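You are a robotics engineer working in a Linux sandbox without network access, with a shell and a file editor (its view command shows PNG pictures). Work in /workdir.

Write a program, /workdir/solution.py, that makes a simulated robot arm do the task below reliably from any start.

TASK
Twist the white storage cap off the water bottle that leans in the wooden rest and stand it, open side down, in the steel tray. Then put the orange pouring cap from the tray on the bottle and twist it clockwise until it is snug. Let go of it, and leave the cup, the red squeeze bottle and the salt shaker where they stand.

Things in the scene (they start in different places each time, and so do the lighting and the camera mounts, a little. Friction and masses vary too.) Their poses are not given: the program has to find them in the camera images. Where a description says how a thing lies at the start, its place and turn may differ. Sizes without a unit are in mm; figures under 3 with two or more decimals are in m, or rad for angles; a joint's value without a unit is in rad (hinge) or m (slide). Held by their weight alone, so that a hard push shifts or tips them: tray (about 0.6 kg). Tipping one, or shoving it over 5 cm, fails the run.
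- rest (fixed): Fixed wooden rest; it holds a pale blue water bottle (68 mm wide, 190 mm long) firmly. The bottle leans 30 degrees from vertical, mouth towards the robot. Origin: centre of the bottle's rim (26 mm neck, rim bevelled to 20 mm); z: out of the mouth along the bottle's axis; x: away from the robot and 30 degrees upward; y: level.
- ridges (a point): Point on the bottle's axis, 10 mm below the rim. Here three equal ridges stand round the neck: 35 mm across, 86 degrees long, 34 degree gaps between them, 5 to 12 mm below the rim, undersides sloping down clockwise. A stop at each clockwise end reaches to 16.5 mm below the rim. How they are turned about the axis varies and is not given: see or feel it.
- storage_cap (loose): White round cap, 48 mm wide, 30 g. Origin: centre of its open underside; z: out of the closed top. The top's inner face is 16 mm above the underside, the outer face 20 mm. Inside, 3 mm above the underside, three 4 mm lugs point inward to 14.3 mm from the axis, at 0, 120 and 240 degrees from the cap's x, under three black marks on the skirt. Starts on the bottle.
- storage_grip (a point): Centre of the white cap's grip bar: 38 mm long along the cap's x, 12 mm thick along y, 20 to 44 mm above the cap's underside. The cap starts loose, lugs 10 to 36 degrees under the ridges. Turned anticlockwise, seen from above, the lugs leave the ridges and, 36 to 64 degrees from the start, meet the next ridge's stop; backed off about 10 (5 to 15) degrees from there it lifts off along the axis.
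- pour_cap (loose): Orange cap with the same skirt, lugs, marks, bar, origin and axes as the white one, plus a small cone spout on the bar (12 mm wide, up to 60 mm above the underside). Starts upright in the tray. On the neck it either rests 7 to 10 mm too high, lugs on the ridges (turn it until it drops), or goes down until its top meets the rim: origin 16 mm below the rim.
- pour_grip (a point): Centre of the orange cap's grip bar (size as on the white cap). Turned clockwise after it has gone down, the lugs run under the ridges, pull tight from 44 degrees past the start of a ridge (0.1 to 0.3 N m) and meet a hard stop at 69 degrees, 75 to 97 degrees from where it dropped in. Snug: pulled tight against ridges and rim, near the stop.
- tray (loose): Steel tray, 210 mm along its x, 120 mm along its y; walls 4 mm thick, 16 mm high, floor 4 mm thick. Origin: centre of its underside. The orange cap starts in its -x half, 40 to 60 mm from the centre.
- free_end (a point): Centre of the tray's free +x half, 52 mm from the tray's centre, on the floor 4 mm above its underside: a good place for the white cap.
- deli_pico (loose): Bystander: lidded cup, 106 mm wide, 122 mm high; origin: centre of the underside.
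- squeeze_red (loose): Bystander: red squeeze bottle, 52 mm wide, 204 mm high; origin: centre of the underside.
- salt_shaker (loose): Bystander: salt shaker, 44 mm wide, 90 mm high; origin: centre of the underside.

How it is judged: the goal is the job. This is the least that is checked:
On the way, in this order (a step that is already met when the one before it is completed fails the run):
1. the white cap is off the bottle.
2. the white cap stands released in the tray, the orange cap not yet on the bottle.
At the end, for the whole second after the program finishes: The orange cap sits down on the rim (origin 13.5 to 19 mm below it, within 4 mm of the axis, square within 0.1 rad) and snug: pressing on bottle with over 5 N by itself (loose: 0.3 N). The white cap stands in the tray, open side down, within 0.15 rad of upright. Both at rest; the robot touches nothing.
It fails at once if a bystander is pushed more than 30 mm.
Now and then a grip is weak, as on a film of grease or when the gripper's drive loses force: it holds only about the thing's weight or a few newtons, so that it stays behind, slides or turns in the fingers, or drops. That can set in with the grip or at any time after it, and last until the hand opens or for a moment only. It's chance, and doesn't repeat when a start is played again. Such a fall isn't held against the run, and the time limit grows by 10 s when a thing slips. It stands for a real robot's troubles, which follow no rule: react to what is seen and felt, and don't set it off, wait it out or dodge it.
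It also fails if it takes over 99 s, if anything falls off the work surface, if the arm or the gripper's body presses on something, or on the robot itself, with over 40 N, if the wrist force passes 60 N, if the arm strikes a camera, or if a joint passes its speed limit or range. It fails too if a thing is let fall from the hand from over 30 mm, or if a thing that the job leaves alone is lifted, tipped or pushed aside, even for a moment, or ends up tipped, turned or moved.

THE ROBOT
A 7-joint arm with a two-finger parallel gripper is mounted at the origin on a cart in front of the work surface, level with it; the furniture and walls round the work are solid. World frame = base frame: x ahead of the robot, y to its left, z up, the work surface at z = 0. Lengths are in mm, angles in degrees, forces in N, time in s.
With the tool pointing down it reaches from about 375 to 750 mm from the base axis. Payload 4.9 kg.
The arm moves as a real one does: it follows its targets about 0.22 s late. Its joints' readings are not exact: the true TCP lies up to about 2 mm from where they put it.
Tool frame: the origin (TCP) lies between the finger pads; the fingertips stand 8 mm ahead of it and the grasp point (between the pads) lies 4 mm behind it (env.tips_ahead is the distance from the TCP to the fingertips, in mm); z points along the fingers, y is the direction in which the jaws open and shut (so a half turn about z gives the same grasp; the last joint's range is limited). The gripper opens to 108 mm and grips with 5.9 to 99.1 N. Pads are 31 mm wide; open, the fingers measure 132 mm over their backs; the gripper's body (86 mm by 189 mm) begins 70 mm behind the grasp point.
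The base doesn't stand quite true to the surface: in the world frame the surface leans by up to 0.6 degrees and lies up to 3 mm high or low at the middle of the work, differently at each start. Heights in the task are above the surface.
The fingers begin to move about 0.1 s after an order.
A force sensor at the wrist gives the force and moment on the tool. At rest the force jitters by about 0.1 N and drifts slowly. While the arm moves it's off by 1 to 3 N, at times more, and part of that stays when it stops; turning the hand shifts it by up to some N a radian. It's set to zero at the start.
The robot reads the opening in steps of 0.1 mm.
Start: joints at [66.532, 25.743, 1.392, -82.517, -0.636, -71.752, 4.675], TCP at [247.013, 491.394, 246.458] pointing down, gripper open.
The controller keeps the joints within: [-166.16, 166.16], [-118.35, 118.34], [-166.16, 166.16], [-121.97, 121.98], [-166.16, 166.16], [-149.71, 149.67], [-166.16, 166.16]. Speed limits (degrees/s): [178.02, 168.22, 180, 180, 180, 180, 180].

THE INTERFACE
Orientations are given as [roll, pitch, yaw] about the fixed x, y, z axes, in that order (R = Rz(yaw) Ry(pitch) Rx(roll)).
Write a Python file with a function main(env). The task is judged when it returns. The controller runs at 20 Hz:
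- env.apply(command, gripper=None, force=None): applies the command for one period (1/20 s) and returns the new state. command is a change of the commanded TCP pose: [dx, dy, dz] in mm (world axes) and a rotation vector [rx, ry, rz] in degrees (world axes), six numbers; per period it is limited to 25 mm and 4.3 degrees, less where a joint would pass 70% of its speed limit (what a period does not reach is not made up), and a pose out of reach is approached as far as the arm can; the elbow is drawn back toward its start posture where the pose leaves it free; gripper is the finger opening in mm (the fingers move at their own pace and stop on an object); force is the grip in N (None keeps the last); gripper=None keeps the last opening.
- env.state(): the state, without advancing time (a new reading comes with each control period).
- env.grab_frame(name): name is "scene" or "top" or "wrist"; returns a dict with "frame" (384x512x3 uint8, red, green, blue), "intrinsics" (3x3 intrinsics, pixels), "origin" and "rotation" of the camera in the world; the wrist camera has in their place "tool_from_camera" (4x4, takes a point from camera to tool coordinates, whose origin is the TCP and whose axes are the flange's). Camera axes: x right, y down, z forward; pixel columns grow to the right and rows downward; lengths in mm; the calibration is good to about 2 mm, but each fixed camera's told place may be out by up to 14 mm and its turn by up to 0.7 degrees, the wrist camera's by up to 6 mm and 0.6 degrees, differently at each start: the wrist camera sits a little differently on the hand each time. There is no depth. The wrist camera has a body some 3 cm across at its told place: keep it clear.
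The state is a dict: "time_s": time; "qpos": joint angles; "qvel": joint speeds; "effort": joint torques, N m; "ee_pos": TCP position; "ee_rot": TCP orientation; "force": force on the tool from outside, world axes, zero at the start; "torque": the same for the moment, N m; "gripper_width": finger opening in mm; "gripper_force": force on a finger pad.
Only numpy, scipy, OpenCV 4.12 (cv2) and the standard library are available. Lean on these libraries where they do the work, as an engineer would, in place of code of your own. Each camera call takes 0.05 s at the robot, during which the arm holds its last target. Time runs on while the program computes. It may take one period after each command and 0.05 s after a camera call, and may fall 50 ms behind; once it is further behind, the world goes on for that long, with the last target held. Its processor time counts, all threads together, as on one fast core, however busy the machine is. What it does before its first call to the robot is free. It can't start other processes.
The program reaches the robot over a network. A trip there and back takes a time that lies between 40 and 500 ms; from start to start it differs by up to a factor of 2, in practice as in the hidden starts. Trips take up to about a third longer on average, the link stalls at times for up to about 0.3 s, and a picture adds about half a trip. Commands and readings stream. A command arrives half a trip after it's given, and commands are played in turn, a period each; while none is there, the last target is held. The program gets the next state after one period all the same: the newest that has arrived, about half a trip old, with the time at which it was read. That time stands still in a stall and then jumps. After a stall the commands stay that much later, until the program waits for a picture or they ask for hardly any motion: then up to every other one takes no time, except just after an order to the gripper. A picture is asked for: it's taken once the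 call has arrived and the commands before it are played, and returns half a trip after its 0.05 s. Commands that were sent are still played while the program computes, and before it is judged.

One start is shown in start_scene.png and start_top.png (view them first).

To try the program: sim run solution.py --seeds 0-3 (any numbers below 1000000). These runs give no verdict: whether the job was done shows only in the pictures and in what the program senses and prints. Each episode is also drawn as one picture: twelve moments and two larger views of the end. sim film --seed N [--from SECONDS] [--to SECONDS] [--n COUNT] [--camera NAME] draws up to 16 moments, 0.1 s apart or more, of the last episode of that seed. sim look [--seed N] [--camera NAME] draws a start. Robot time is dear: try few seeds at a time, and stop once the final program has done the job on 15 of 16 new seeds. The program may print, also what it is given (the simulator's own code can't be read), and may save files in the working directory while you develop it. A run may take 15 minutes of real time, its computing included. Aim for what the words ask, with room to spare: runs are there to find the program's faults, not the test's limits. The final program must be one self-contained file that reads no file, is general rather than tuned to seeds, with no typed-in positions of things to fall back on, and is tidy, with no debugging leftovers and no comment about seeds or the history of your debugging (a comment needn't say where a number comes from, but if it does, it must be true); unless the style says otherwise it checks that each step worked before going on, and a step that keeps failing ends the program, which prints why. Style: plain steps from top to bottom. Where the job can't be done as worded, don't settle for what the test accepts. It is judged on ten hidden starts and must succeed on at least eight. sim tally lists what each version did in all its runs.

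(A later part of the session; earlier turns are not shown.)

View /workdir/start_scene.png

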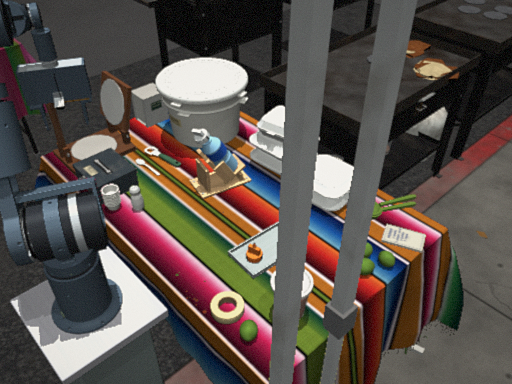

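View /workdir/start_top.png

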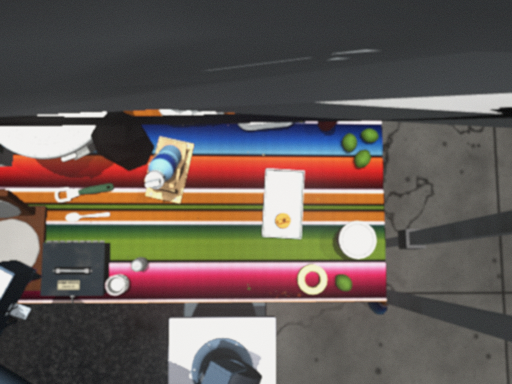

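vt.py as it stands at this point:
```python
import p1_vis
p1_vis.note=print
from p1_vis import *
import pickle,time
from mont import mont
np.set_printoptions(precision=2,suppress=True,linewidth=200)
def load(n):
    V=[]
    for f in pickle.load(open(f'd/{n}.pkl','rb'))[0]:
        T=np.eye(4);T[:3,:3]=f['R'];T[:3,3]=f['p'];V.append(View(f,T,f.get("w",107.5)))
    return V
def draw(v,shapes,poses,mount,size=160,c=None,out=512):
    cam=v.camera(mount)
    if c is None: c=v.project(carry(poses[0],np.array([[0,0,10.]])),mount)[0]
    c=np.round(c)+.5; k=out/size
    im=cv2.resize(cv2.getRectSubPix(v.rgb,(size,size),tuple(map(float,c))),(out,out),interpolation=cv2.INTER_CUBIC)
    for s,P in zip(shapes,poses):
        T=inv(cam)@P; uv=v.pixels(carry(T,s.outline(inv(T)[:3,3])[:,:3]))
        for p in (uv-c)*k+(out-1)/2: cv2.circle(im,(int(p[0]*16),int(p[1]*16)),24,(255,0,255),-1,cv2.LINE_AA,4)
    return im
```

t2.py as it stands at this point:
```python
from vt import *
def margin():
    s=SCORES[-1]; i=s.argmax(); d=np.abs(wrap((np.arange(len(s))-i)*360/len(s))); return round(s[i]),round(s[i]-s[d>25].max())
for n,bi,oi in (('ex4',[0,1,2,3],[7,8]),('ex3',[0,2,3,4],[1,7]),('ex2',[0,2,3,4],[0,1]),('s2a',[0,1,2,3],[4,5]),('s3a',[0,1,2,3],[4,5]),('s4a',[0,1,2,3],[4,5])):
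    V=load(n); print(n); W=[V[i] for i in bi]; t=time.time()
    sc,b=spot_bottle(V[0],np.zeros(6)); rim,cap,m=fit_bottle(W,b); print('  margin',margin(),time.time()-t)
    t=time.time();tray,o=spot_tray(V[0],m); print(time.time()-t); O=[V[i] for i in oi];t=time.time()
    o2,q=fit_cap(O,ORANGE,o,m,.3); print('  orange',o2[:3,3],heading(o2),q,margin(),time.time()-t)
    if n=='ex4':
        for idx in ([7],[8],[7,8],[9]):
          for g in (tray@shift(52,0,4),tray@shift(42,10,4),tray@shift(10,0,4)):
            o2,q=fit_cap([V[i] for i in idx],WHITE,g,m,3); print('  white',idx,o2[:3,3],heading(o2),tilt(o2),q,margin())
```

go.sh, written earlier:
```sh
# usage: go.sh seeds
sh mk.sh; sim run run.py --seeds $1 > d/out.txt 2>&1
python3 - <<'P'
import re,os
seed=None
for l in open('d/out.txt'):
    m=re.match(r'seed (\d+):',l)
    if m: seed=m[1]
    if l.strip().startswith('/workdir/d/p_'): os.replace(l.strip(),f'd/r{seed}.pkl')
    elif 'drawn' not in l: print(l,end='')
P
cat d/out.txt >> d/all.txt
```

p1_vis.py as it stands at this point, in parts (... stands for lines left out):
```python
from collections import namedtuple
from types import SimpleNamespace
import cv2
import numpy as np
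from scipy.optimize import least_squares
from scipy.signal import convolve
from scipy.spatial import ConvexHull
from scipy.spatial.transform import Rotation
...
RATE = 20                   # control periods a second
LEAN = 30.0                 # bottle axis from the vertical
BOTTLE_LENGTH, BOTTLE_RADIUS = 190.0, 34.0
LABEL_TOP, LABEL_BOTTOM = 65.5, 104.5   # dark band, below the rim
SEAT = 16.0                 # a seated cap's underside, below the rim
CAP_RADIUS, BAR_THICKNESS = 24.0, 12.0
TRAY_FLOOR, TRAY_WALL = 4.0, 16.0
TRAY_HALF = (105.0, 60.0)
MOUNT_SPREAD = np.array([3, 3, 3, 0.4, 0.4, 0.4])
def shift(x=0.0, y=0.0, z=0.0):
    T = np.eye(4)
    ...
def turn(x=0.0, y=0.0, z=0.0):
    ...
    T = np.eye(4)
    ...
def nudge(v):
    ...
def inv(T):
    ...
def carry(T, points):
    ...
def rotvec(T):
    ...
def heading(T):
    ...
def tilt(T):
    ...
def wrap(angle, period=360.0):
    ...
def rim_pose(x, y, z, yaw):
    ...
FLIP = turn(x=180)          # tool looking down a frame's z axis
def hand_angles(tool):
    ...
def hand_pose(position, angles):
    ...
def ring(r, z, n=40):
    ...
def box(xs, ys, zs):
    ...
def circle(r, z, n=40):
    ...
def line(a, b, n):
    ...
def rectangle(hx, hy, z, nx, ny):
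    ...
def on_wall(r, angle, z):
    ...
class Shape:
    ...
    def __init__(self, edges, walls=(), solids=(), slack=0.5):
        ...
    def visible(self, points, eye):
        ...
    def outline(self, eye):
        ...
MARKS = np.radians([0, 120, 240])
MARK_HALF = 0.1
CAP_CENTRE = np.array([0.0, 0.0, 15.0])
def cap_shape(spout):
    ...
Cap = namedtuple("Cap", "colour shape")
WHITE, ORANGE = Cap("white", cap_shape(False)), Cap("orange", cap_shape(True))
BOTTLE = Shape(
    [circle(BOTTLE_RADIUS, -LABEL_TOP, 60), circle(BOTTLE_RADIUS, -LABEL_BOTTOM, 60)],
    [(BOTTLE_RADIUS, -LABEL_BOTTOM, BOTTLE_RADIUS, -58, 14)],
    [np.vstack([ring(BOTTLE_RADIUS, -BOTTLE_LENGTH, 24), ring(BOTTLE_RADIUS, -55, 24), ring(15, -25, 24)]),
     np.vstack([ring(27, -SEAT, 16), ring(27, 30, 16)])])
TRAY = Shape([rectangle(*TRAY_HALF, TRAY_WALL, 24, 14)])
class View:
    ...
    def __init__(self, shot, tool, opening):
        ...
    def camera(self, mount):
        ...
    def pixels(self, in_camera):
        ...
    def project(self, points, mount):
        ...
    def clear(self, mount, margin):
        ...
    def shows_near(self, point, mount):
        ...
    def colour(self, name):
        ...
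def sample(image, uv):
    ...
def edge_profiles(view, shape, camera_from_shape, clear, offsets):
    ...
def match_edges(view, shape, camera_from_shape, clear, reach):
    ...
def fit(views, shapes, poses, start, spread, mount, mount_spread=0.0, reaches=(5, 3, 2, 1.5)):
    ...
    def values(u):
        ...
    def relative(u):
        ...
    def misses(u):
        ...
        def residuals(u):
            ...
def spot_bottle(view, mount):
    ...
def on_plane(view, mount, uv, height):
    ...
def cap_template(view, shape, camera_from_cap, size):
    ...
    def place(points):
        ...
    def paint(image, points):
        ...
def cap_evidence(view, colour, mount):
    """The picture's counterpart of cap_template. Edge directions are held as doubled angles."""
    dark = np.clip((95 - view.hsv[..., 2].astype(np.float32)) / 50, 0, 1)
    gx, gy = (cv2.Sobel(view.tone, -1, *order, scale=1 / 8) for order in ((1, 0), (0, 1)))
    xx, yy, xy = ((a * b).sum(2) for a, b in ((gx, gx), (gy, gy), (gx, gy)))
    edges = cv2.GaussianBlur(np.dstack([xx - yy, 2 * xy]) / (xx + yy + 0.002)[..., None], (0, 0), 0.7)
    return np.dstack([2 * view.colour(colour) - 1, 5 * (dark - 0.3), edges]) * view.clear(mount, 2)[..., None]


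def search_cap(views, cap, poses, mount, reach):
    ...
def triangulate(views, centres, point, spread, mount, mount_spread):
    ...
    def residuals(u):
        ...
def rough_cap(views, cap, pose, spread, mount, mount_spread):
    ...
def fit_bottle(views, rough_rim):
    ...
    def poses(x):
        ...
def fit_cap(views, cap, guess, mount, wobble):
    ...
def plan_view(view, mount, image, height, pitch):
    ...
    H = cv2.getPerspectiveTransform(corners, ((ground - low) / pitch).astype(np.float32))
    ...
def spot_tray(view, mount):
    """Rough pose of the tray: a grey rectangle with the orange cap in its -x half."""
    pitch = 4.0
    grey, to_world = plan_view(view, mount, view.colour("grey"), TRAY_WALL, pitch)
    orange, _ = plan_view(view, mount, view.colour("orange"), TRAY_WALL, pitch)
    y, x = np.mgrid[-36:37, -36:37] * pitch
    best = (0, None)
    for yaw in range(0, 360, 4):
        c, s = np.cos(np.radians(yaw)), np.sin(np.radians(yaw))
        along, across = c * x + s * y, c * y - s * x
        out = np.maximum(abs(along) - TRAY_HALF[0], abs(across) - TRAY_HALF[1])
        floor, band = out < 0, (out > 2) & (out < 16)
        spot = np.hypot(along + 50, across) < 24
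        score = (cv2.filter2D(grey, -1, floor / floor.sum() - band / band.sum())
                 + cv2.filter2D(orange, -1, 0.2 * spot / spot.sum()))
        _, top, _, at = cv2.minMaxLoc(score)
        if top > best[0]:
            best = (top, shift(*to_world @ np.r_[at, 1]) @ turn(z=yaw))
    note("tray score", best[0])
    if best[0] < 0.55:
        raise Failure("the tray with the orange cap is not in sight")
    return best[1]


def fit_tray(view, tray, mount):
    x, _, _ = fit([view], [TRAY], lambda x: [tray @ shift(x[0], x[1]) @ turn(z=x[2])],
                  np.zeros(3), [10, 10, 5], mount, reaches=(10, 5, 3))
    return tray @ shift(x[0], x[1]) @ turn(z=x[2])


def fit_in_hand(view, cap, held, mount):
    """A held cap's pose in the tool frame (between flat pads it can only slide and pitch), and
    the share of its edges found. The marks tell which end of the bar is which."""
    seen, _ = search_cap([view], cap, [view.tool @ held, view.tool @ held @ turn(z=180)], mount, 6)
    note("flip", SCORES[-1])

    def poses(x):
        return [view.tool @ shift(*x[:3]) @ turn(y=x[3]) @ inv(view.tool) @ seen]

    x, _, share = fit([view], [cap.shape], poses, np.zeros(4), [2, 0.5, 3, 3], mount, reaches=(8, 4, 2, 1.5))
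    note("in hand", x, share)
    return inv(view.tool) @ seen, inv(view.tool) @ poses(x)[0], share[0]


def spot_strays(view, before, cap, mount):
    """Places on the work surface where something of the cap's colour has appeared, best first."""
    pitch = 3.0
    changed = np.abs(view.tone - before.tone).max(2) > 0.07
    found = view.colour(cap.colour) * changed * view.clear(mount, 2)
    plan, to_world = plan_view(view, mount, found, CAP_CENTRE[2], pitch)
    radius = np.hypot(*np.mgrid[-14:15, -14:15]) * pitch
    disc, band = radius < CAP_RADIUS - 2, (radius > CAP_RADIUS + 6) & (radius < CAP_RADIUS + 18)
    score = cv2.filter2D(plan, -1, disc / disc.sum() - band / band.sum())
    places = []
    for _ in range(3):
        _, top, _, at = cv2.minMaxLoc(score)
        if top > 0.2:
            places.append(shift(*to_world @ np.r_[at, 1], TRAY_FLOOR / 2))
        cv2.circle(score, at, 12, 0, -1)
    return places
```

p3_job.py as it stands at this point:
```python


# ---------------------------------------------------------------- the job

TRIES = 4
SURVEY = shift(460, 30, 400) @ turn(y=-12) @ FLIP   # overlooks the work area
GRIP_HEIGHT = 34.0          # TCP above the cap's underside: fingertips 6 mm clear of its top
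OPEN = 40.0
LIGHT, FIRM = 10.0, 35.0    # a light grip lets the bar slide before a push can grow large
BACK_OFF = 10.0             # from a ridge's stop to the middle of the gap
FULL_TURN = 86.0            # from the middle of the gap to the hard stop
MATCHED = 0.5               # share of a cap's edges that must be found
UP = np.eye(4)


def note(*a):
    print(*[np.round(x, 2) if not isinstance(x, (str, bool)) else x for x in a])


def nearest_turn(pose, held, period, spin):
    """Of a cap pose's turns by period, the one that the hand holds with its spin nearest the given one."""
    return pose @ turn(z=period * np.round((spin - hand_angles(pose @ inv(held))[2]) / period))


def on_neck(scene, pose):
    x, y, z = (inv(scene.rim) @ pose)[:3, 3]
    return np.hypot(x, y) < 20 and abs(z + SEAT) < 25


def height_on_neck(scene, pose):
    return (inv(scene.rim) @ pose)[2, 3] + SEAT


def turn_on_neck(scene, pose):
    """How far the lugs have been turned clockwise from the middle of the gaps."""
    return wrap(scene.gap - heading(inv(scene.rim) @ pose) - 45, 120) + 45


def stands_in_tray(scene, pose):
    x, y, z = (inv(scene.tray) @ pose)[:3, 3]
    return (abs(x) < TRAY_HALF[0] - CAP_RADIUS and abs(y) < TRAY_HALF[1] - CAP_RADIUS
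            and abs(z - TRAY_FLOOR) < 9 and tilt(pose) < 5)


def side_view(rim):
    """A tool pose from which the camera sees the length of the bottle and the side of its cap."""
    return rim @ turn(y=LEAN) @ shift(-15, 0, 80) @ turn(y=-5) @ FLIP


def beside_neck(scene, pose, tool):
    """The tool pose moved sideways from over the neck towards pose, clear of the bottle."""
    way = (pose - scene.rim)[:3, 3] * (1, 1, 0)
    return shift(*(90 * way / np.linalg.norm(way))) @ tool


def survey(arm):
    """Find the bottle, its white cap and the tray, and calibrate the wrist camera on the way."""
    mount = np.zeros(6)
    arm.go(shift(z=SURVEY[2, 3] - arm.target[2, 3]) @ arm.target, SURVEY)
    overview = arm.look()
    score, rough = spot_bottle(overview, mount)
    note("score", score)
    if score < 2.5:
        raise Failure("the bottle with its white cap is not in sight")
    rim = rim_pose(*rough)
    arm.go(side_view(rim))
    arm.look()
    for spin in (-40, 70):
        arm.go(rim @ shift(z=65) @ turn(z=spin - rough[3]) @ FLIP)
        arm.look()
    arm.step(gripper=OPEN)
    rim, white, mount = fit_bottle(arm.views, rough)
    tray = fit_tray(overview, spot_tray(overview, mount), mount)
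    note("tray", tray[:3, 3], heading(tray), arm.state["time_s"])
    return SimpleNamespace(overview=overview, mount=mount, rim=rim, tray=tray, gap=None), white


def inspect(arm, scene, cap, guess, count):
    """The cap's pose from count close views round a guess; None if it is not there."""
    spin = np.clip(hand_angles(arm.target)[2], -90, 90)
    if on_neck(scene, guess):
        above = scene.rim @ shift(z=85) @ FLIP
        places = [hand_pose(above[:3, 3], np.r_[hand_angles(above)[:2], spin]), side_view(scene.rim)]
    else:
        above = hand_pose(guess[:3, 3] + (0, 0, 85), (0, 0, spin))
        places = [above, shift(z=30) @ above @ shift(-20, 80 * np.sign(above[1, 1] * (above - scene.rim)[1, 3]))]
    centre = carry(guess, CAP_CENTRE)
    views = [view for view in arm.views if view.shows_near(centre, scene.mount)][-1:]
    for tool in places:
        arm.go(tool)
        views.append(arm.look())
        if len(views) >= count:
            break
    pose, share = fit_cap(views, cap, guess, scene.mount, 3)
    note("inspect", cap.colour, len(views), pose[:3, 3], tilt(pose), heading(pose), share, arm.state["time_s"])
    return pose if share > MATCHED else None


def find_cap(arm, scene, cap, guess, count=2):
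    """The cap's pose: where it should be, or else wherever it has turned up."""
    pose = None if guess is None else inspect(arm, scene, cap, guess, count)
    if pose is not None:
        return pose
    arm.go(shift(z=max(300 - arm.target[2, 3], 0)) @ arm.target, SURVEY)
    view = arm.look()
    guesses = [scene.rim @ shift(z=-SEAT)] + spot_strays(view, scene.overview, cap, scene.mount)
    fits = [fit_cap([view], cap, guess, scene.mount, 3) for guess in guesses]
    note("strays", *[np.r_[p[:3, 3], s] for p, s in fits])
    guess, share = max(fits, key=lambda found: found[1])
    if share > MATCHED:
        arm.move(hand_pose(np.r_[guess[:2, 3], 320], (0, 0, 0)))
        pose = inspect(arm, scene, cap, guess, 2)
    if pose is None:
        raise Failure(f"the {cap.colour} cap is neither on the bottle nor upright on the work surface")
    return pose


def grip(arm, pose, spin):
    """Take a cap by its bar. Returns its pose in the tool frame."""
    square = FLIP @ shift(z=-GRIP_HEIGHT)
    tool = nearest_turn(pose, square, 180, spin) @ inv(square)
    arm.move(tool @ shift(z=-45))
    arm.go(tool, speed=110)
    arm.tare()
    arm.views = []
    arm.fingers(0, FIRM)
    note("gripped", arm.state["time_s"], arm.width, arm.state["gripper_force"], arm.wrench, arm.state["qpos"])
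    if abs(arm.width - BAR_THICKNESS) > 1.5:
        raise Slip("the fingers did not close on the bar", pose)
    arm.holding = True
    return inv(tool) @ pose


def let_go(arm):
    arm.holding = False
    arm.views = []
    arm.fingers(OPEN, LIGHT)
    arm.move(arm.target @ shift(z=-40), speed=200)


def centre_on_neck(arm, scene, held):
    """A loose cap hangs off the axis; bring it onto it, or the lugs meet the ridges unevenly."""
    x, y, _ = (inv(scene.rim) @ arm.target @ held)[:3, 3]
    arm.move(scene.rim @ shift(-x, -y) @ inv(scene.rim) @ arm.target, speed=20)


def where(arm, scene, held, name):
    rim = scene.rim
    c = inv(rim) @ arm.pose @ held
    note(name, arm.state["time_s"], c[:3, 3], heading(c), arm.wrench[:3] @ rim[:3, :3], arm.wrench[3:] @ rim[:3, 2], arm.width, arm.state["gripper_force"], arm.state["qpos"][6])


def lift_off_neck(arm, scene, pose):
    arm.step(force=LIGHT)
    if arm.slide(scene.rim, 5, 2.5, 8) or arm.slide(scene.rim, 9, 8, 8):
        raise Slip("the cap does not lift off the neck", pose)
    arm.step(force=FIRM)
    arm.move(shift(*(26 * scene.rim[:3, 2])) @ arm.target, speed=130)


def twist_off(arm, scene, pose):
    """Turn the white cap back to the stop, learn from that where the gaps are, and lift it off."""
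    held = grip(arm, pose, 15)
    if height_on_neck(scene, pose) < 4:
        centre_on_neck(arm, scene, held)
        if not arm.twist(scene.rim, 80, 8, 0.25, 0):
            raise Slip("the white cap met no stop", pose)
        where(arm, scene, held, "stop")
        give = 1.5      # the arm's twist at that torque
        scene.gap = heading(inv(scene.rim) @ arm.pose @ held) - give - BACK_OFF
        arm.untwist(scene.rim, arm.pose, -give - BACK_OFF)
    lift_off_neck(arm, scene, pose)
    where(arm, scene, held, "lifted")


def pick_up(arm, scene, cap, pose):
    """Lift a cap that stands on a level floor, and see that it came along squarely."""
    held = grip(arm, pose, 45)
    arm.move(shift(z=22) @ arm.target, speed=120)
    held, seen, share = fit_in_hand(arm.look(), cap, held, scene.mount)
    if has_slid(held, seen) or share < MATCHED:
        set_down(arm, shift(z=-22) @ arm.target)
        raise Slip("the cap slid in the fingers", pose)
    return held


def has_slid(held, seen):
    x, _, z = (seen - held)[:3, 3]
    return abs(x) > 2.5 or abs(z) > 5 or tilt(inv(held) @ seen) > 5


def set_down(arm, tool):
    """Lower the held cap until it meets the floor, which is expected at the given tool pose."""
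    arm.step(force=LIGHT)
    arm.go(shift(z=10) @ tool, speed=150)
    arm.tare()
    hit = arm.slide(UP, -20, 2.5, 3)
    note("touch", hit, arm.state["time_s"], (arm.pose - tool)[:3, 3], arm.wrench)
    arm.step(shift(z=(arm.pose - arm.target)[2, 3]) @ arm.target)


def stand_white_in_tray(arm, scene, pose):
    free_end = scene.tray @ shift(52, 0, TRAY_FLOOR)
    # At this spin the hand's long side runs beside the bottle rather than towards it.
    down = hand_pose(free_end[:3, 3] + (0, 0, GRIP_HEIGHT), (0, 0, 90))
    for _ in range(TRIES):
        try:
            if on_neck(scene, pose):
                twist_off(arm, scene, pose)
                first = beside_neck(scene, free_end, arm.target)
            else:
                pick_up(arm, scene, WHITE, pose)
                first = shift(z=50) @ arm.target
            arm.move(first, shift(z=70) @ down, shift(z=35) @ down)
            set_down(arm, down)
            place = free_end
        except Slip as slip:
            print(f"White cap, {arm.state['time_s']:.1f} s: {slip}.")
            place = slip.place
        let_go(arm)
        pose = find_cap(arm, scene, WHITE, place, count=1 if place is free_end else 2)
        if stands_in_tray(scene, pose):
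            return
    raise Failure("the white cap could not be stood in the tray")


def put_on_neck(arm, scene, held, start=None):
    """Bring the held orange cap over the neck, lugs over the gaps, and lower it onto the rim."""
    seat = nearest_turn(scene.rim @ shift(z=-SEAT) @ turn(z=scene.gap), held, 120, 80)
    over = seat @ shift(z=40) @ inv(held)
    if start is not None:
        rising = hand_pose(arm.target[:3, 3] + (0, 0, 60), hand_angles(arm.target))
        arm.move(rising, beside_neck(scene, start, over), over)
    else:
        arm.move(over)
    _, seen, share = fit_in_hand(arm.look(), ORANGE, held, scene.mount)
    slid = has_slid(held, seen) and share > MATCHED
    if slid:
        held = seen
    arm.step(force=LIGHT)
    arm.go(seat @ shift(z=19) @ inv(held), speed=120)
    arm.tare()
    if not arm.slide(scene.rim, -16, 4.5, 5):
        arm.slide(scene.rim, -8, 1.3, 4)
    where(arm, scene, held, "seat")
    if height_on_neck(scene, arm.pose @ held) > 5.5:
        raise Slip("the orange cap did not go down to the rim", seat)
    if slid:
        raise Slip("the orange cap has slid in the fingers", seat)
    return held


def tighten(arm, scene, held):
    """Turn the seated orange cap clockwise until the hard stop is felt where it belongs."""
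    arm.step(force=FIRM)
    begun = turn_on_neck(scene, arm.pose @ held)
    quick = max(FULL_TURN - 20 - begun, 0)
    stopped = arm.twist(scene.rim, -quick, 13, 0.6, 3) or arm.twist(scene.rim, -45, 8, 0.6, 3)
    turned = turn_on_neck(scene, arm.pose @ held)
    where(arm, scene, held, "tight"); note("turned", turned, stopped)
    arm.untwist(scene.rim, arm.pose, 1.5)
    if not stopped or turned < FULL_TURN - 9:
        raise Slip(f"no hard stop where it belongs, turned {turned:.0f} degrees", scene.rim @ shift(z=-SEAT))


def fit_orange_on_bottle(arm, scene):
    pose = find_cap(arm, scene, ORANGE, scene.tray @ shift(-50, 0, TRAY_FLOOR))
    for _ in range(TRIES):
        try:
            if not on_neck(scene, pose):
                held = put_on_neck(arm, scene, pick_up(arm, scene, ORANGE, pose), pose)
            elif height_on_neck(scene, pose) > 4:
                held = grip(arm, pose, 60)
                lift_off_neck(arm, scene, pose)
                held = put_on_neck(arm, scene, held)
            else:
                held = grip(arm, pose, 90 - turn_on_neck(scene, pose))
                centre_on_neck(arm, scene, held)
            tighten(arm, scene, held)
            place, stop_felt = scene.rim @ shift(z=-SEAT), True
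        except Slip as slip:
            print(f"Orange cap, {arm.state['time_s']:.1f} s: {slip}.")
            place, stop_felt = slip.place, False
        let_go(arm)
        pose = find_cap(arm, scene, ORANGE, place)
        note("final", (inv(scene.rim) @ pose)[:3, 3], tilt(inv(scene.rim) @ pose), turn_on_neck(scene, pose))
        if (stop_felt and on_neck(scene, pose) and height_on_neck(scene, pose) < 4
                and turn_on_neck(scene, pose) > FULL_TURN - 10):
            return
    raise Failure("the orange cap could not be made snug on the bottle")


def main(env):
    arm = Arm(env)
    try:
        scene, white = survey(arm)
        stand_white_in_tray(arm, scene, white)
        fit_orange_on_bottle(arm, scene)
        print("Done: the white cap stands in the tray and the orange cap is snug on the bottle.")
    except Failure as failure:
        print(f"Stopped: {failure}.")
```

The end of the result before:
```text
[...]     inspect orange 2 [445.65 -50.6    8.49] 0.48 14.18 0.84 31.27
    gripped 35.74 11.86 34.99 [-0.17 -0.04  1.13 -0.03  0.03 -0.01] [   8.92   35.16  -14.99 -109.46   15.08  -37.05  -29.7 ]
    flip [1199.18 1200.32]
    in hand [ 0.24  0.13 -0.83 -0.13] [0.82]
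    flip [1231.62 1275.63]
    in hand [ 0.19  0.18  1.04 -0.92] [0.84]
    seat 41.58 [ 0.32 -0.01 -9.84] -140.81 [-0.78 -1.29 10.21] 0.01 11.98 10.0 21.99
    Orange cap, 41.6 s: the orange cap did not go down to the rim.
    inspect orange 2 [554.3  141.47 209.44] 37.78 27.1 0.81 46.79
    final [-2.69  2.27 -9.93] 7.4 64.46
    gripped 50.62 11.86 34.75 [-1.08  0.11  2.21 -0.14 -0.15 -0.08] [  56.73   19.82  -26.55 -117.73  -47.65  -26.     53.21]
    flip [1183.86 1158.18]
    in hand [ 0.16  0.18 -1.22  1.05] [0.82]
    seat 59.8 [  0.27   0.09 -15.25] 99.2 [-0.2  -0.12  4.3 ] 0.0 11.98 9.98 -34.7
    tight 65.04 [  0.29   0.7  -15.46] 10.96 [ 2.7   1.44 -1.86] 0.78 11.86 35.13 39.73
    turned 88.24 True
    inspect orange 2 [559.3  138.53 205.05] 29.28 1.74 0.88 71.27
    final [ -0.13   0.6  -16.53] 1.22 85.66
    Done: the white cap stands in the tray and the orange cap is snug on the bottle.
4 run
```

```bash
cd /workdir; cat > t3.py <<'E'
from vt import *
ims=[]
for n in (0,1,3,4):
    V=load(f'r{n}')
    for i in (5,6,7):
        v=V[i]; ims.append(cv2.resize(v.rgb[130:322,175:367] if i>5 else v.rgb[100:292,175:367],(384,384),interpolation=cv2.INTER_CUBIC))
mont(ims,'d/m2.png',3)
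mont([v.rgb for v in load('r1')[4:]],'d/m.png',4)
E
python3 t3.py
```

View /workdir/d/m2.png

View /workdir/d/m.png

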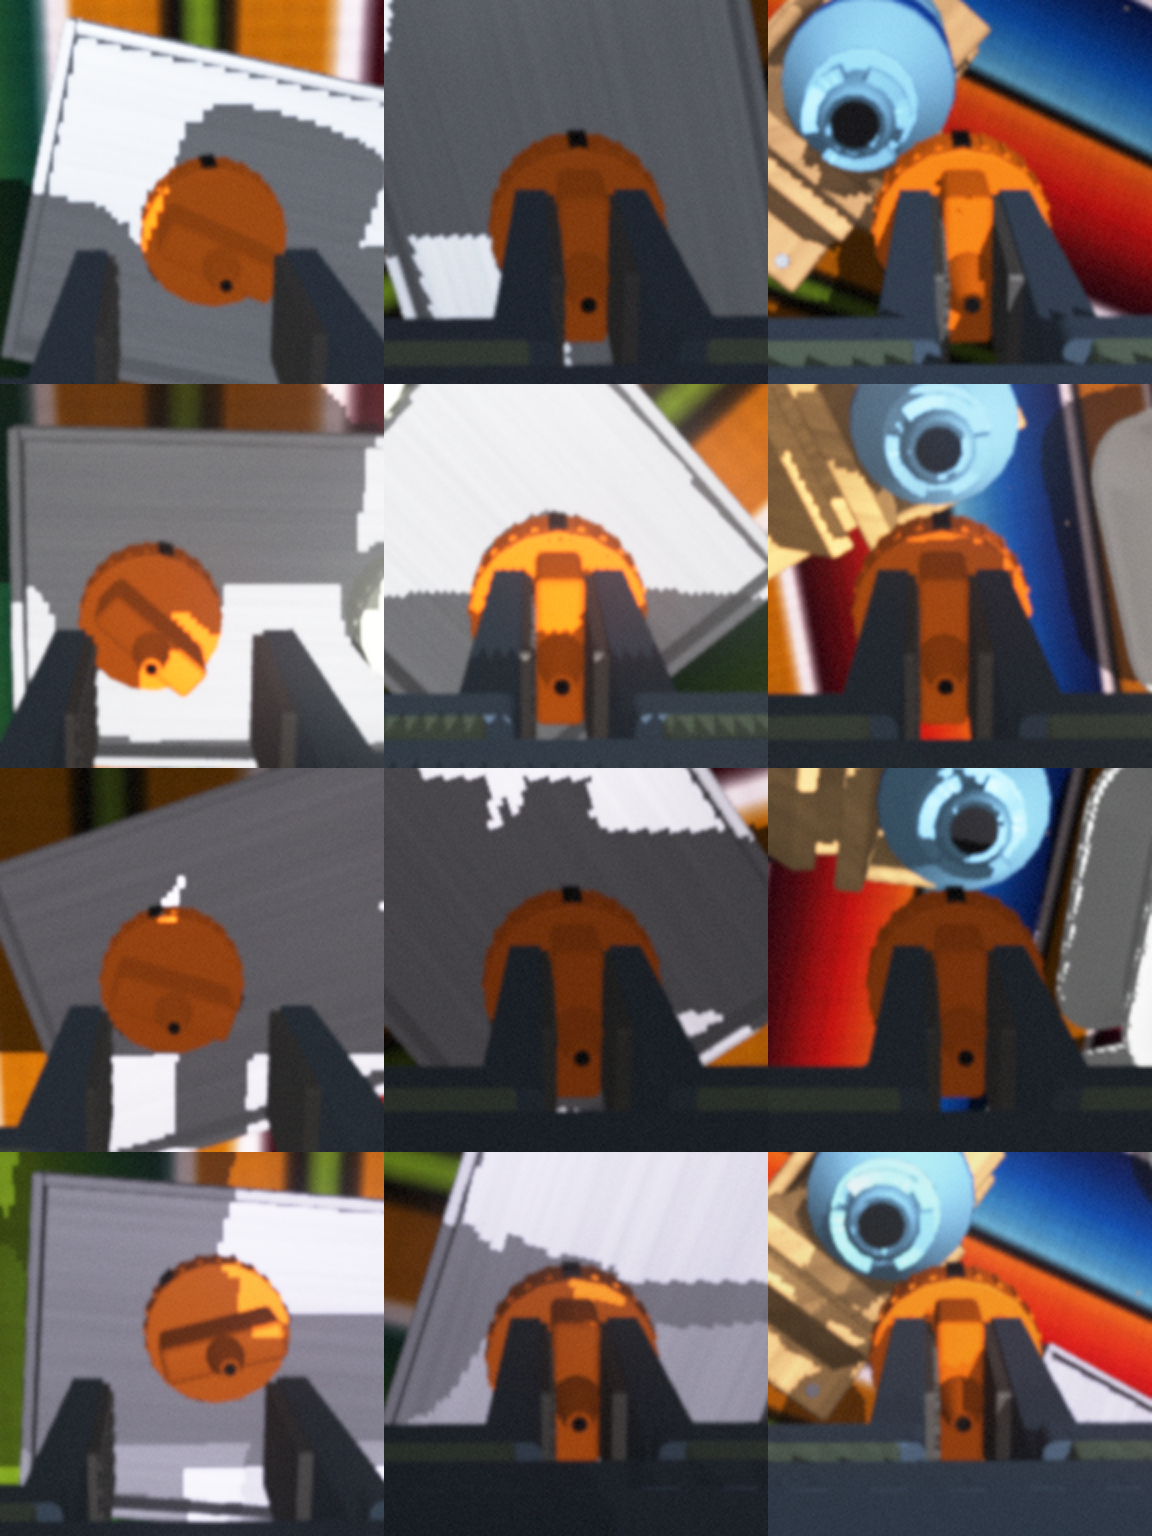

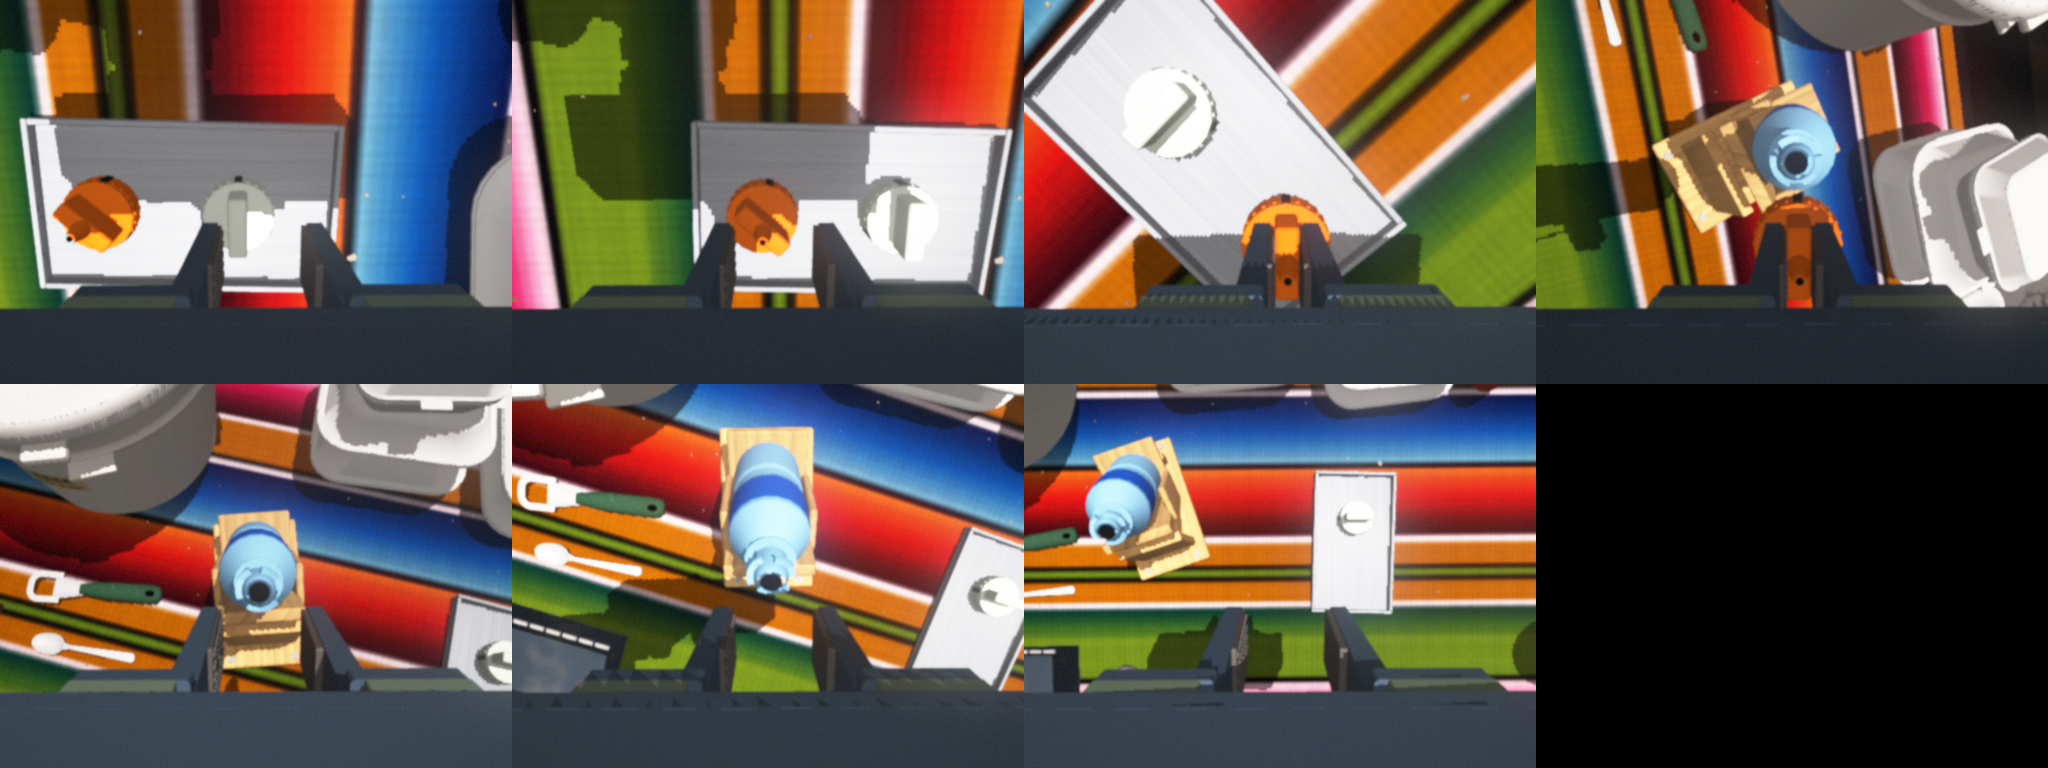

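```bash
cd /workdir; python3 - <<'E'
s=open('p1_vis.py').read()
s=s.replace('''    dark = np.clip((95 - view.hsv[..., 2].astype(np.float32)) / 50, 0, 1)
''','''    value = view.hsv[..., 2].astype(np.float32)
    around = cv2.morphologyEx(value, cv2.MORPH_CLOSE, np.ones((11, 11), np.uint8))
    dark = np.clip(2 * (around - value) / (around + 20), 0, 1)
''').replace("5 * (dark - 0.3)","8 * (dark - 0.15)")
a=s.index("def fit_in_hand");b=s.index("def spot_strays")
s=s[:a]+'''def fit_in_hand(view, cap, held, mount):
    """A held cap's pose in the tool frame (between flat pads it can only slide and pitch),
    and the share of its edges found."""
    def poses(x):
        return [view.tool @ shift(*x[:3]) @ turn(y=x[3]) @ held]

    x, _, share = fit([view], [cap.shape], poses, np.zeros(4), [2, 0.5, 3, 3], mount, reaches=(8, 4, 2, 1.5))
    note("in hand", x, share)
    return inv(view.tool) @ poses(x)[0], share[0]


def mark_faces_camera(view, seen, mount):
    """Whether the held orange cap's skirt has a mark under the camera's end of the bar."""
    front = 0.0 if seen[0, 0] > 0 else np.pi
    skirt = np.array([[on_wall(CAP_RADIUS, front + a, z) for z in range(7, 16, 2)]
                      for a in (0, -0.05, 0.05, -0.3, 0.3)])
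    rgb = sample(view.rgb.astype(np.float32), view.project(carry(view.tool @ seen, skirt), mount)).mean(1)
    redness = (rgb[:, 0] - rgb[:, 2]) / (rgb[:, 0] + 30)
    note("mark", redness)
    return redness[:3].min() < 0.6 * redness[3:].mean()


'''+s[b:]
open('p1_vis.py','w').write(s)
E
cat > t2.py <<'E'
from vt import *
def margin():
    s=SCORES[-1]; i=s.argmax(); d=np.abs(wrap((np.arange(len(s))-i)*360/len(s))); return round(s[i]-s[d>25].max())
for n,bi,oi,hi in (('r0',0,[4,5],[6,7]),('r1',0,[4,5],[6,7]),('r3',0,[4,5],[6,7]),('r4',0,[4,5],[6,7,10]),('ex4',0,[7,8],[9,10,11]),('ex2',[0,2,3,4],[0,1],[]),('s2a',[0,1,2,3],[4,5],[]),('s3a',[0,1,2,3],[4,5],[]),('s4a',[0,1,2,3],[4,5],[])):
    V=load(n); print(n); W=[V[i] for i in bi or range(4)]; t=time.time()
    sc,b=spot_bottle(V[0],np.zeros(6)); rim,cap,m=fit_bottle(W,b); print('  margin',margin())
    tray=spot_tray(V[0],m); O=[V[i] for i in oi]
    o2,q=fit_cap(O,ORANGE,tray@shift(-50,0,4),m,.3); print('  orange',o2[:3,3],heading(o2),q,margin())
    for i in hi:
        seen,q=fit_in_hand(V[i],ORANGE,FLIP@shift(z=-34),m); print(mark_faces_camera(V[i],seen,m))
E
OMP_NUM_THREADS=1 python3 t2.py | grep -v 'tray score'
```

```text
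r0
bottle [532.16 175.57 221.47 -16.53   0.06  -1.23  -0.05 -10.13] [-2.35 -3.42 -0.54 -0.04  0.18  0.8 ] [0.82 0.81]
  margin 747
  orange [ 487.54 -186.73    7.25] -26.375200512323314 0.7196969696969697 252
in hand [ 0.86  0.35 -0.68 -1.54] [0.65]
mark [0.11 0.11 0.1  0.69 0.7 ]
True
in hand [ 0.04  0.4   0.53 -0.44] [0.78]
mark [0.21 0.22 0.25 0.79 0.79]
True
r1
bottle [530.21 199.72 216.23  17.84  -0.11  -2.22  -0.73 -32.83] [ 3.18 -2.03 -1.09  0.12  0.08  0.56] [0.88 0.83]
  margin 718
  orange [470.94 -81.76   4.19] -43.31040450008961 0.8075471698113208 342
in hand [ 0.69  0.11 -2.44 -0.33] [0.86]
mark [0.23 0.24 0.23 0.64 0.66]
True
in hand [ 0.37  0.22 -1.59 -0.46] [0.78]
mark [0.15 0.12 0.14 0.67 0.66]
True
r3
bottle [522.34 151.73 215.33   5.08  -0.76  -3.35   0.53 -62.48] [-1.08 -0.08  1.23  0.06  0.16  0.6 ] [0.88 0.76]
  margin 890
  orange [ 504.45 -138.92    2.33] -17.603867524738494 0.6867924528301886 403
in hand [ 1.08  0.03 -1.31 -0.66] [0.69]
mark [0.13 0.13 0.15 0.68 0.69]
True
in hand [ 1.51 -0.12 -1.9  -0.93] [0.62]
mark [0.12 0.11 0.12 0.67 0.7 ]
True
r4
bottle [551.15 139.9  219.32 -13.69  -0.45  -2.52   0.66 -61.5 ] [-0.82  2.95 -6.23  0.12  0.04  0.67] [0.83 0.81]
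  margin 942
  orange [445.6  -50.7    8.53] 14.1782904859023 0.84 113
in hand [ 0.39  0.14 -1.48  0.06] [0.86]
mark [0.15 0.15 0.11 0.61 0.52]
True
in hand [ 0.17  0.17  1.14 -0.92] [0.85]
mark [0.22 0.21 0.19 0.72 0.7 ]
True
in hand [ 0.28  0.15 -1.58  1.07] [0.86]
mark [0.13 0.11 0.11 0.67 0.64]
True
ex4
bottle [518.46 175.02 218.05 -13.4   -0.16  -2.81   0.51 -80.71] [-0.91 -3.84 -2.9  -0.06 -0.27  0.19] [0.83 0.8 ]
  margin 808
  orange [ 524.18 -120.85    2.71] -48.13270081831898 0.7829787234042553 144
in hand [ 0.22  0.01 -2.09 -0.28] [0.85]
mark [0.2  0.19 0.22 0.69 0.7 ]
True
in hand [ 0.3  -0.06 -2.58 -0.12] [0.87]
mark [0.2  0.18 0.2  0.7  0.69]
True
in hand [ 0.26  0.09 -1.06 -1.3 ] [0.73]
mark [0.31 0.28 0.28 0.8  0.8 ]
True
ex2
bottle [518.73 174.91 218.51 -13.09  -0.17  -2.97   0.66 -81.08] [-0.49 -3.43 -3.27  0.02 -0.3   0.15] [0.83 0.79]
  margin 860
  orange [ 523.08 -121.68    0.27] -49.38733019420796 0.7728813559322034 138
s2a
bottle [522.26 151.8  214.02   5.2   -0.81  -3.17   0.35 -62.7 ] [-1.48  0.48  2.22  0.2   0.25  0.42] [0.91 0.7 ]
  margin 896
  orange [ 504.92 -139.39   -0.02] 155.83938471437924 0.7447552447552448 16
s3a
bottle [551.55 139.74 217.96 -13.84  -0.48  -2.84   0.38 -60.99] [ 0.23  4.08 -4.54  0.37 -0.1   0.63] [0.86 0.84]
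  margin 694
  orange [445.98 -51.05   7.13] 14.576550544542599 0.84765625 329
s4a
bottle [518.68 175.34 216.82 -13.84  -0.34  -2.74   0.29 -80.01] [-0.81 -3.25 -1.09  0.11 -0.29  0.16] [0.87 0.82]
  margin 770
  orange [ 524.38 -121.17    1.43] -49.49593146117871 0.7773851590106007 141
```

```bash
cd /workdir; python3 - <<'E'
s=open('p3_job.py').read()
s=s.replace('''    held, seen, share = fit_in_hand(arm.look(), cap, held, scene.mount)
    if has_slid(held, seen) or share < MATCHED:
        set_down(arm, shift(z=-22) @ arm.target)
        raise Slip("the cap slid in the fingers", pose)
    return held
''','''    view = arm.look()
    seen, share = fit_in_hand(view, cap, held, scene.mount)
    if has_slid(held, seen) or share < 0.4:
        set_down(arm, shift(z=-22) @ arm.target)
        raise Slip("the cap slid in the fingers", pose)
    if cap is ORANGE and mark_faces_camera(view, seen, scene.mount) != (held[0, 0] > 0):
        held = held @ turn(z=180)
    return held
''')
s=s.replace("shift(z=10) @ tool","shift(z=12) @ tool").replace("UP, -20,","UP, -23,")
a=s.index("def put_on_neck");b=s.index("def tighten")
s=s[:a]+'''def seat_for(scene, held):
    """The orange cap's pose on the rim, lugs in the gaps, that leaves the wrist room to tighten it."""
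    return nearest_turn(scene.rim @ shift(z=-SEAT) @ turn(z=scene.gap), held, 120, 80)


def carry_to_neck(arm, scene, held, pose):
    over = seat_for(scene, held) @ shift(z=40) @ inv(held)
    arm.move(shift(z=60) @ arm.target, beside_neck(scene, pose, over), over)


def put_on_neck(arm, scene, held):
    """Lower the orange cap onto the rim. If its lugs land on the ridges, turn it until it goes down."""
    seen, share = fit_in_hand(arm.look(), ORANGE, held, scene.mount)
    slid = has_slid(held, seen) and share > 0.4
    if slid:
        held = seen
    arm.step(force=LIGHT)
    highest = -np.inf
    for offset in (0, 60, 0, 15, -15, 30, -30, 45, -45):
        trial = held @ turn(z=offset)
        seat = seat_for(scene, trial)
        arm.go(seat @ shift(z=19) @ inv(trial), speed=120)
        arm.tare()
        if not arm.slide(scene.rim, -16.5, 4.5, 5):
            arm.slide(scene.rim, -7.5, 1.3, 4)
        where(arm, scene, trial, "seat")
        height = height_on_neck(scene, arm.pose @ trial)
        if height < max(2.8, highest - 5):
            if slid:
                raise Slip("the orange cap has slid in the fingers", seat)
            return trial
        highest = max(highest, height)
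        arm.move(seat @ shift(z=19) @ inv(trial), speed=60)
    raise Slip("the orange cap does not go down to the rim", seat)


'''+s[b:]
s=s.replace('''                held = put_on_neck(arm, scene, pick_up(arm, scene, ORANGE, pose), pose)
''','''                held = pick_up(arm, scene, ORANGE, pose)
                carry_to_neck(arm, scene, held, pose)
                held = put_on_neck(arm, scene, held)
''')
s=s.replace("height_on_neck(scene, pose) > 4","height_on_neck(scene, pose) > 3").replace("height_on_neck(scene, pose) < 4","height_on_neck(scene, pose) < 3")
s=s.replace('''    guess, share = max(fits, key=lambda found: found[1])
    if share > MATCHED:
''','''    guess, share = max(fits, key=lambda found: found[1])
    if share > 0.6 and (on_neck(scene, guess) or np.hypot(*(guess - scene.rim)[:2, 3]) > 170):
''')
open('p3_job.py','w').write(s)
E
sh go.sh 1,5,6,7,8,9 | grep -v -e 'score' -e printed
```

```text
seed 1: ran (58.08 s, 2.98 s of it while the program computed)
  peaks (forces smoothed over 0.04 s; joint_speed as a share of its limit): {'wrist_N': 19.71, 'joint_speed': 0.55}
    bottle [530.13 199.77 216.21  17.85  -0.1   -2.17  -0.81 -32.94] [ 3.23 -2.13 -0.97  0.09  0.07  0.57] [0.89 0.82]
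    tray [527.44 -81.56   0.  ] -1.83 11.0
    gripped 16.15 11.86 35.0 [-0.77 -0.04  0.57  0.03  0.04  0.02] [  42.7    14.88  -17.56 -112.44   -0.23  -23.54   42.17]
    stop 19.75 [  0.55   0.08 -15.47] 18.61 [ 0.95 -0.42 -0.78] -0.45 11.86 35.03 -2.82
    lifted 22.35 [-0.13 -0.11  3.54] 7.1 [ 0.17 -0.29 -0.26] 0.02 11.86 35.0 6.36
    touch True 27.99 [0.08 0.03 2.  ] [ 0.1   0.75  3.65  0.1   0.07 -0.01]
    inspect white 1 [580.1  -83.78   3.79] 0.99 90.81 0.8 30.52
    inspect orange 2 [470.95 -81.74   4.13] 0.08 -42.97 0.78 32.48
    gripped 37.0 11.86 34.98 [-0.1  -0.22  1.23 -0.04  0.07 -0.01] [   5.86   38.45  -15.97 -104.13   15.61  -39.6    24.04]
    in hand [ 0.74  0.07 -2.42 -0.77] [0.86]
    mark [0.26 0.25 0.26 0.64 0.66]
    in hand [ 0.33  0.22 -0.86 -0.5 ] [0.86]
    seat 45.64 [  0.27  -0.01 -17.85] 7.11 [-1.34  0.12  5.81] 0.0 11.98 10.0 6.47
    tight 49.83 [  0.33   0.28 -17.96] -81.17 [-0.81  1.85  6.25] 0.77 11.86 35.13 79.73
    turned 88.28 True
    inspect orange 2 [537.97 202.31 201.93] 29.09 -62.57 0.82 56.01
    final [ -0.03   0.01 -16.49] 1.06 86.36
    Done: the white cap stands in the tray and the orange cap is snug on the bottle.
seed 5: ran (79.2 s, 4.65 s of it while the program computed)
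  peaks (forces smoothed over 0.04 s; joint_speed as a share of its limit): {'wrist_N': 20.62, 'joint_speed': 0.6}
    bottle [512.98 165.22 218.88  -5.23  -0.33  -2.29   1.21 -82.5 ] [-1.92  4.1  -3.12 -0.31 -0.12  0.32] [0.82 0.78]
    tray [ 515.97 -101.85    0.  ] 13.58 11.48
    gripped 16.01 11.86 34.97 [ 0.82 -0.08 -0.16 -0.02 -0.14 -0.01] [  47.41   13.28  -15.43 -117.63  -31.84  -28.89  -33.85]
    stop 20.22 [  0.31   0.2  -15.89] -24.95 [ 2.38 -0.32 -1.27] -0.38 11.86 34.98 -91.14
    lifted 23.02 [ 0.01 -0.06 -0.65] -36.43 [ 0.11 -0.1  -1.47] -0.01 11.86 34.96 -82.76
    touch True 28.22 [0.28 0.09 2.26] [-0.7   0.26  7.97  0.2   0.21 -0.  ]
    inspect white 1 [565.34 -90.45   4.5 ] 1.6 -89.44 0.84 31.14
    inspect orange 2 [ 468.62 -114.58    4.17] 0.88 -62.63 0.77 33.05
    gripped 36.53 11.86 34.97 [ 0.2   0.23  1.05 -0.02  0.02  0.01] [  -9.72   34.12    0.07 -108.26    1.33  -37.44 -128.09]
    in hand [ 0.33 -0.46 -4.02  0.33] [0.83]
    mark [0.72 0.68 0.66 0.7  0.68]
    in hand [ 3.79 -0.61  1.41 -7.82] [0.57]
    seat 43.74 [ -0.1    0.2  -18.13] -36.44 [-0.92 -0.1   5.64] 0.0 11.98 9.99 -104.43
    Orange cap, 43.7 s: the orange cap has slid in the fingers.
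    inspect orange 2 [518.82 164.9  204.52] 37.16 -51.66 0.75 49.57
    final [ -2.2    0.22 -15.34] 6.94 4.07
    gripped 54.63 11.86 34.99 [-0.4   0.03  0.02  0.02  0.08  0.  ] [  73.45   22.19  -44.11 -120.92  -29.03  -14.43  -72.77]
    tight 58.18 [ -0.72  -0.1  -15.5 ] -97.79 [ 1.99  8.56 -8.04] 0.6 11.98 35.36 -39.91
    turned 61.34 True
    Orange cap, 59.0 s: no hard stop where it belongs, turned 61 degrees.
    inspect orange 2 [520.53 163.61 203.24] 29.32 -99.77 0.84 64.77
    final [ -1.28  -0.91 -17.36] 1.17 58.4
    gripped 69.15 11.86 34.92 [ 2.16  0.64 -0.45  0.13 -0.44  0.1 ] [  51.72   15.52  -21.01 -114.76  -25.67  -29.82  -27.2 ]
    tight 71.57 [  0.15   0.87 -17.44] -124.11 [ 1.24  0.76 -0.36] 0.65 11.86 35.05 -3.68
    turned 87.65 True
    inspect orange 2 [521.75 164.68 202.87] 29.99 -124.19 0.81 77.17
    final [ -0.5    0.26 -18.25] 0.8 85.82
    Done: the white cap stands in the tray and the orange cap is snug on the bottle.
seed 6: ran (46.68 s, 3.37 s of it while the program computed)
  peaks (forces smoothed over 0.04 s; joint_speed as a share of its limit): {'wrist_N': 17.4, 'joint_speed': 0.65}
    bottle [500.96 185.43 221.18  -4.17  -0.08  -1.86  -1.03 -32.22] [-2.89 -0.6   1.29  0.09  0.17  0.52] [0.84 0.82]
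    tray [534.56 -64.3    0.  ] 11.68 12.18
    gripped 17.8 11.86 35.0 [ 0.    0.16  0.14 -0.    0.01 -0.  ] [  58.04   15.4   -24.51 -115.56  -26.08  -29.22   92.54]
    stop 21.1 [  0.18  -0.4  -15.61] 10.03 [ 2.26 -1.25 -0.97] -0.43 11.86 35.03 53.65
    lifted 24.15 [ 0.21 -0.51 -1.03] -1.49 [ 0.1   0.51 -0.51] -0.01 11.86 35.0 63.21
    touch True 30.3 [0.08 0.03 6.01] [-1.28  0.5   6.74  0.1   0.34 -0.04]
    inspect white 1 [586.55 -55.28   4.62] 1.53 89.88 0.94 33.06
    inspect orange 2 [478.78 -83.1    9.25] 0.47 1.74 0.72 35.07
    gripped 39.38 11.86 34.98 [-0.19 -0.09  0.46 -0.03  0.02 -0.01] [   2.19   36.96  -11.14 -104.01   11.15  -40.07  -17.07]
    in hand [ 0.94  0.04 -2.27 -0.78] [0.92]
    mark [0.15 0.11 0.17 0.76 0.75]
    Orange cap, 40.6 s: the cap has left the fingers.
    strays [495.94 200.02 216.8    0.23] [451.49 130.52  -5.96   0.28] [513.46 312.79  13.38   0.27] [512.83 308.59  23.39   0.33]
    Stopped: the orange cap is neither on the bottle nor upright on the work surface.
seed 7: ran (14.16 s, 1.69 s of it while the program computed)
  peaks (forces smoothed over 0.04 s; joint_speed as a share of its limit): {'wrist_N': 1.93, 'joint_speed': 0.58}
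    bottle [471.73 235.75 221.56  -9.72  -0.34  -1.4    1.02   8.15] [ 2.6  -0.18  0.93  0.   -0.41  0.93] [0.38 0.75]
    Stopped: the bottle and its white cap do not match the pictures.
seed 8: ran (61.88 s, 4.0 s of it while the program computed)
  peaks (forces smoothed over 0.04 s; joint_speed as a share of its limit): {'wrist_N': 23.17, 'joint_speed': 0.68}
    bottle [508.96 235.4  216.02  11.47  -0.26  -3.08  -1.16 -40.42] [ 1.5  -0.24 -0.57  0.38 -0.19 -0.15] [0.79 0.84]
    tray [ 562.8  -233.19    0.  ] -3.03 11.39
    gripped 17.33 11.86 35.0 [-0.2  -0.11  0.3  -0.01  0.03 -0.  ] [  56.24   16.59  -23.17 -113.58  -13.56  -23.81   75.55]
    stop 21.63 [  0.25  -0.02 -15.26] 14.44 [-0.67 -0.4  -0.67] -0.32 11.86 35.01 26.91
    lifted 24.69 [ 0.05 -0.09 -1.04] 2.96 [-0.48 -0.8  -0.7 ] -0.01 11.86 35.0 35.02
    touch True 31.44 [ 0.17 -0.09  4.83] [-0.25  0.01  4.5   0.15  0.1   0.01]
    inspect white 1 [ 614.08 -239.02    3.47] 1.18 89.06 0.85 33.79
    inspect orange 2 [ 505.95 -228.06    3.92] 0.85 21.93 0.81 35.83
    gripped 40.01 11.86 34.95 [-0.26 -0.31  1.53 -0.08  0.02  0.  ] [-16.89  41.96  -5.99 -92.78   6.7  -45.83 -47.98]
    in hand [ 0.6   0.01 -2.25 -0.14] [0.84]
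    mark [0.24 0.22 0.23 0.71 0.72]
    in hand [ 0.16  0.   -0.55 -0.1 ] [0.77]
    seat 48.65 [  0.21  -0.05 -17.43] 122.94 [-1.25  0.06  6.12] -0.0 11.98 10.0 -81.65
    tight 53.66 [ -0.73  -0.17 -17.73] 34.74 [-2.84  0.73  7.16] 0.78 11.86 35.15 -12.58
    turned 88.2 True
    inspect orange 2 [516.41 237.14 201.77] 29.53 52.78 0.83 59.74
    final [ -0.57   0.23 -16.16] 0.78 85.6
    Done: the white cap stands in the tray and the orange cap is snug on the bottle.
seed 9: ran (55.46 s, 3.36 s of it while the program computed)
  peaks (forces smoothed over 0.04 s; joint_speed as a share of its limit): {'wrist_N': 19.68, 'joint_speed': 0.6}
    bottle [507.53 187.94 214.95  11.68  -0.13  -1.48   0.26  13.57] [-2.91 -0.38 -0.05 -0.14 -0.11  0.26] [0.77 0.83]
    tray [ 459.34 -133.72    0.  ] 11.34 10.62
    gripped 15.37 11.86 35.0 [-0.17  0.2   0.21  0.01  0.02 -0.  ] [  45.94   12.21  -17.22 -117.64  -14.48  -22.51   16.75]
    stop 19.59 [  0.13   0.69 -15.5 ] 76.4 [-1.49  2.4   0.75] -0.36 11.86 35.03 -43.16
    lifted 22.28 [-0.1   0.24  2.03] 64.9 [-0.91  0.67 -0.73] -0.03 11.86 35.0 -34.32
    touch True 28.28 [0.18 0.18 1.63] [-0.15  0.85  4.63  0.13  0.12 -0.01]
    inspect white 1 [ 511.18 -124.76    1.47] 1.35 89.32 0.89 30.88
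    inspect orange 2 [ 403.98 -137.05    4.83] 1.05 52.29 0.84 32.78
    gripped 36.45 11.86 34.97 [-0.48  0.17  5.84  0.03 -0.01 -0.01] [  -5.57   33.18  -11.93 -113.31   13.16  -35.15  -78.76]
    in hand [ 0.54  0.01 -1.67 -0.66] [0.84]
    mark [0.11 0.1  0.09 0.52 0.48]
    in hand [ 0.41  0.21 -0.21 -0.82] [0.79]
    seat 44.18 [  0.41   0.16 -16.4 ] 64.9 [-0.57  0.14  5.25] 0.0 11.98 10.0 -35.46
    tight 48.02 [ -0.03   0.26 -16.6 ] -22.36 [-0.89 -0.58  7.48] 0.66 11.86 35.06 32.61
    turned 87.25 True
    inspect orange 2 [515.2  189.26 201.17] 28.72 -11.31 0.86 53.39
    final [ -0.19  -0.26 -15.83] 1.68 85.26
    Done: the white cap stands in the tray and the orange cap is snug on the bottle.
6 run
```

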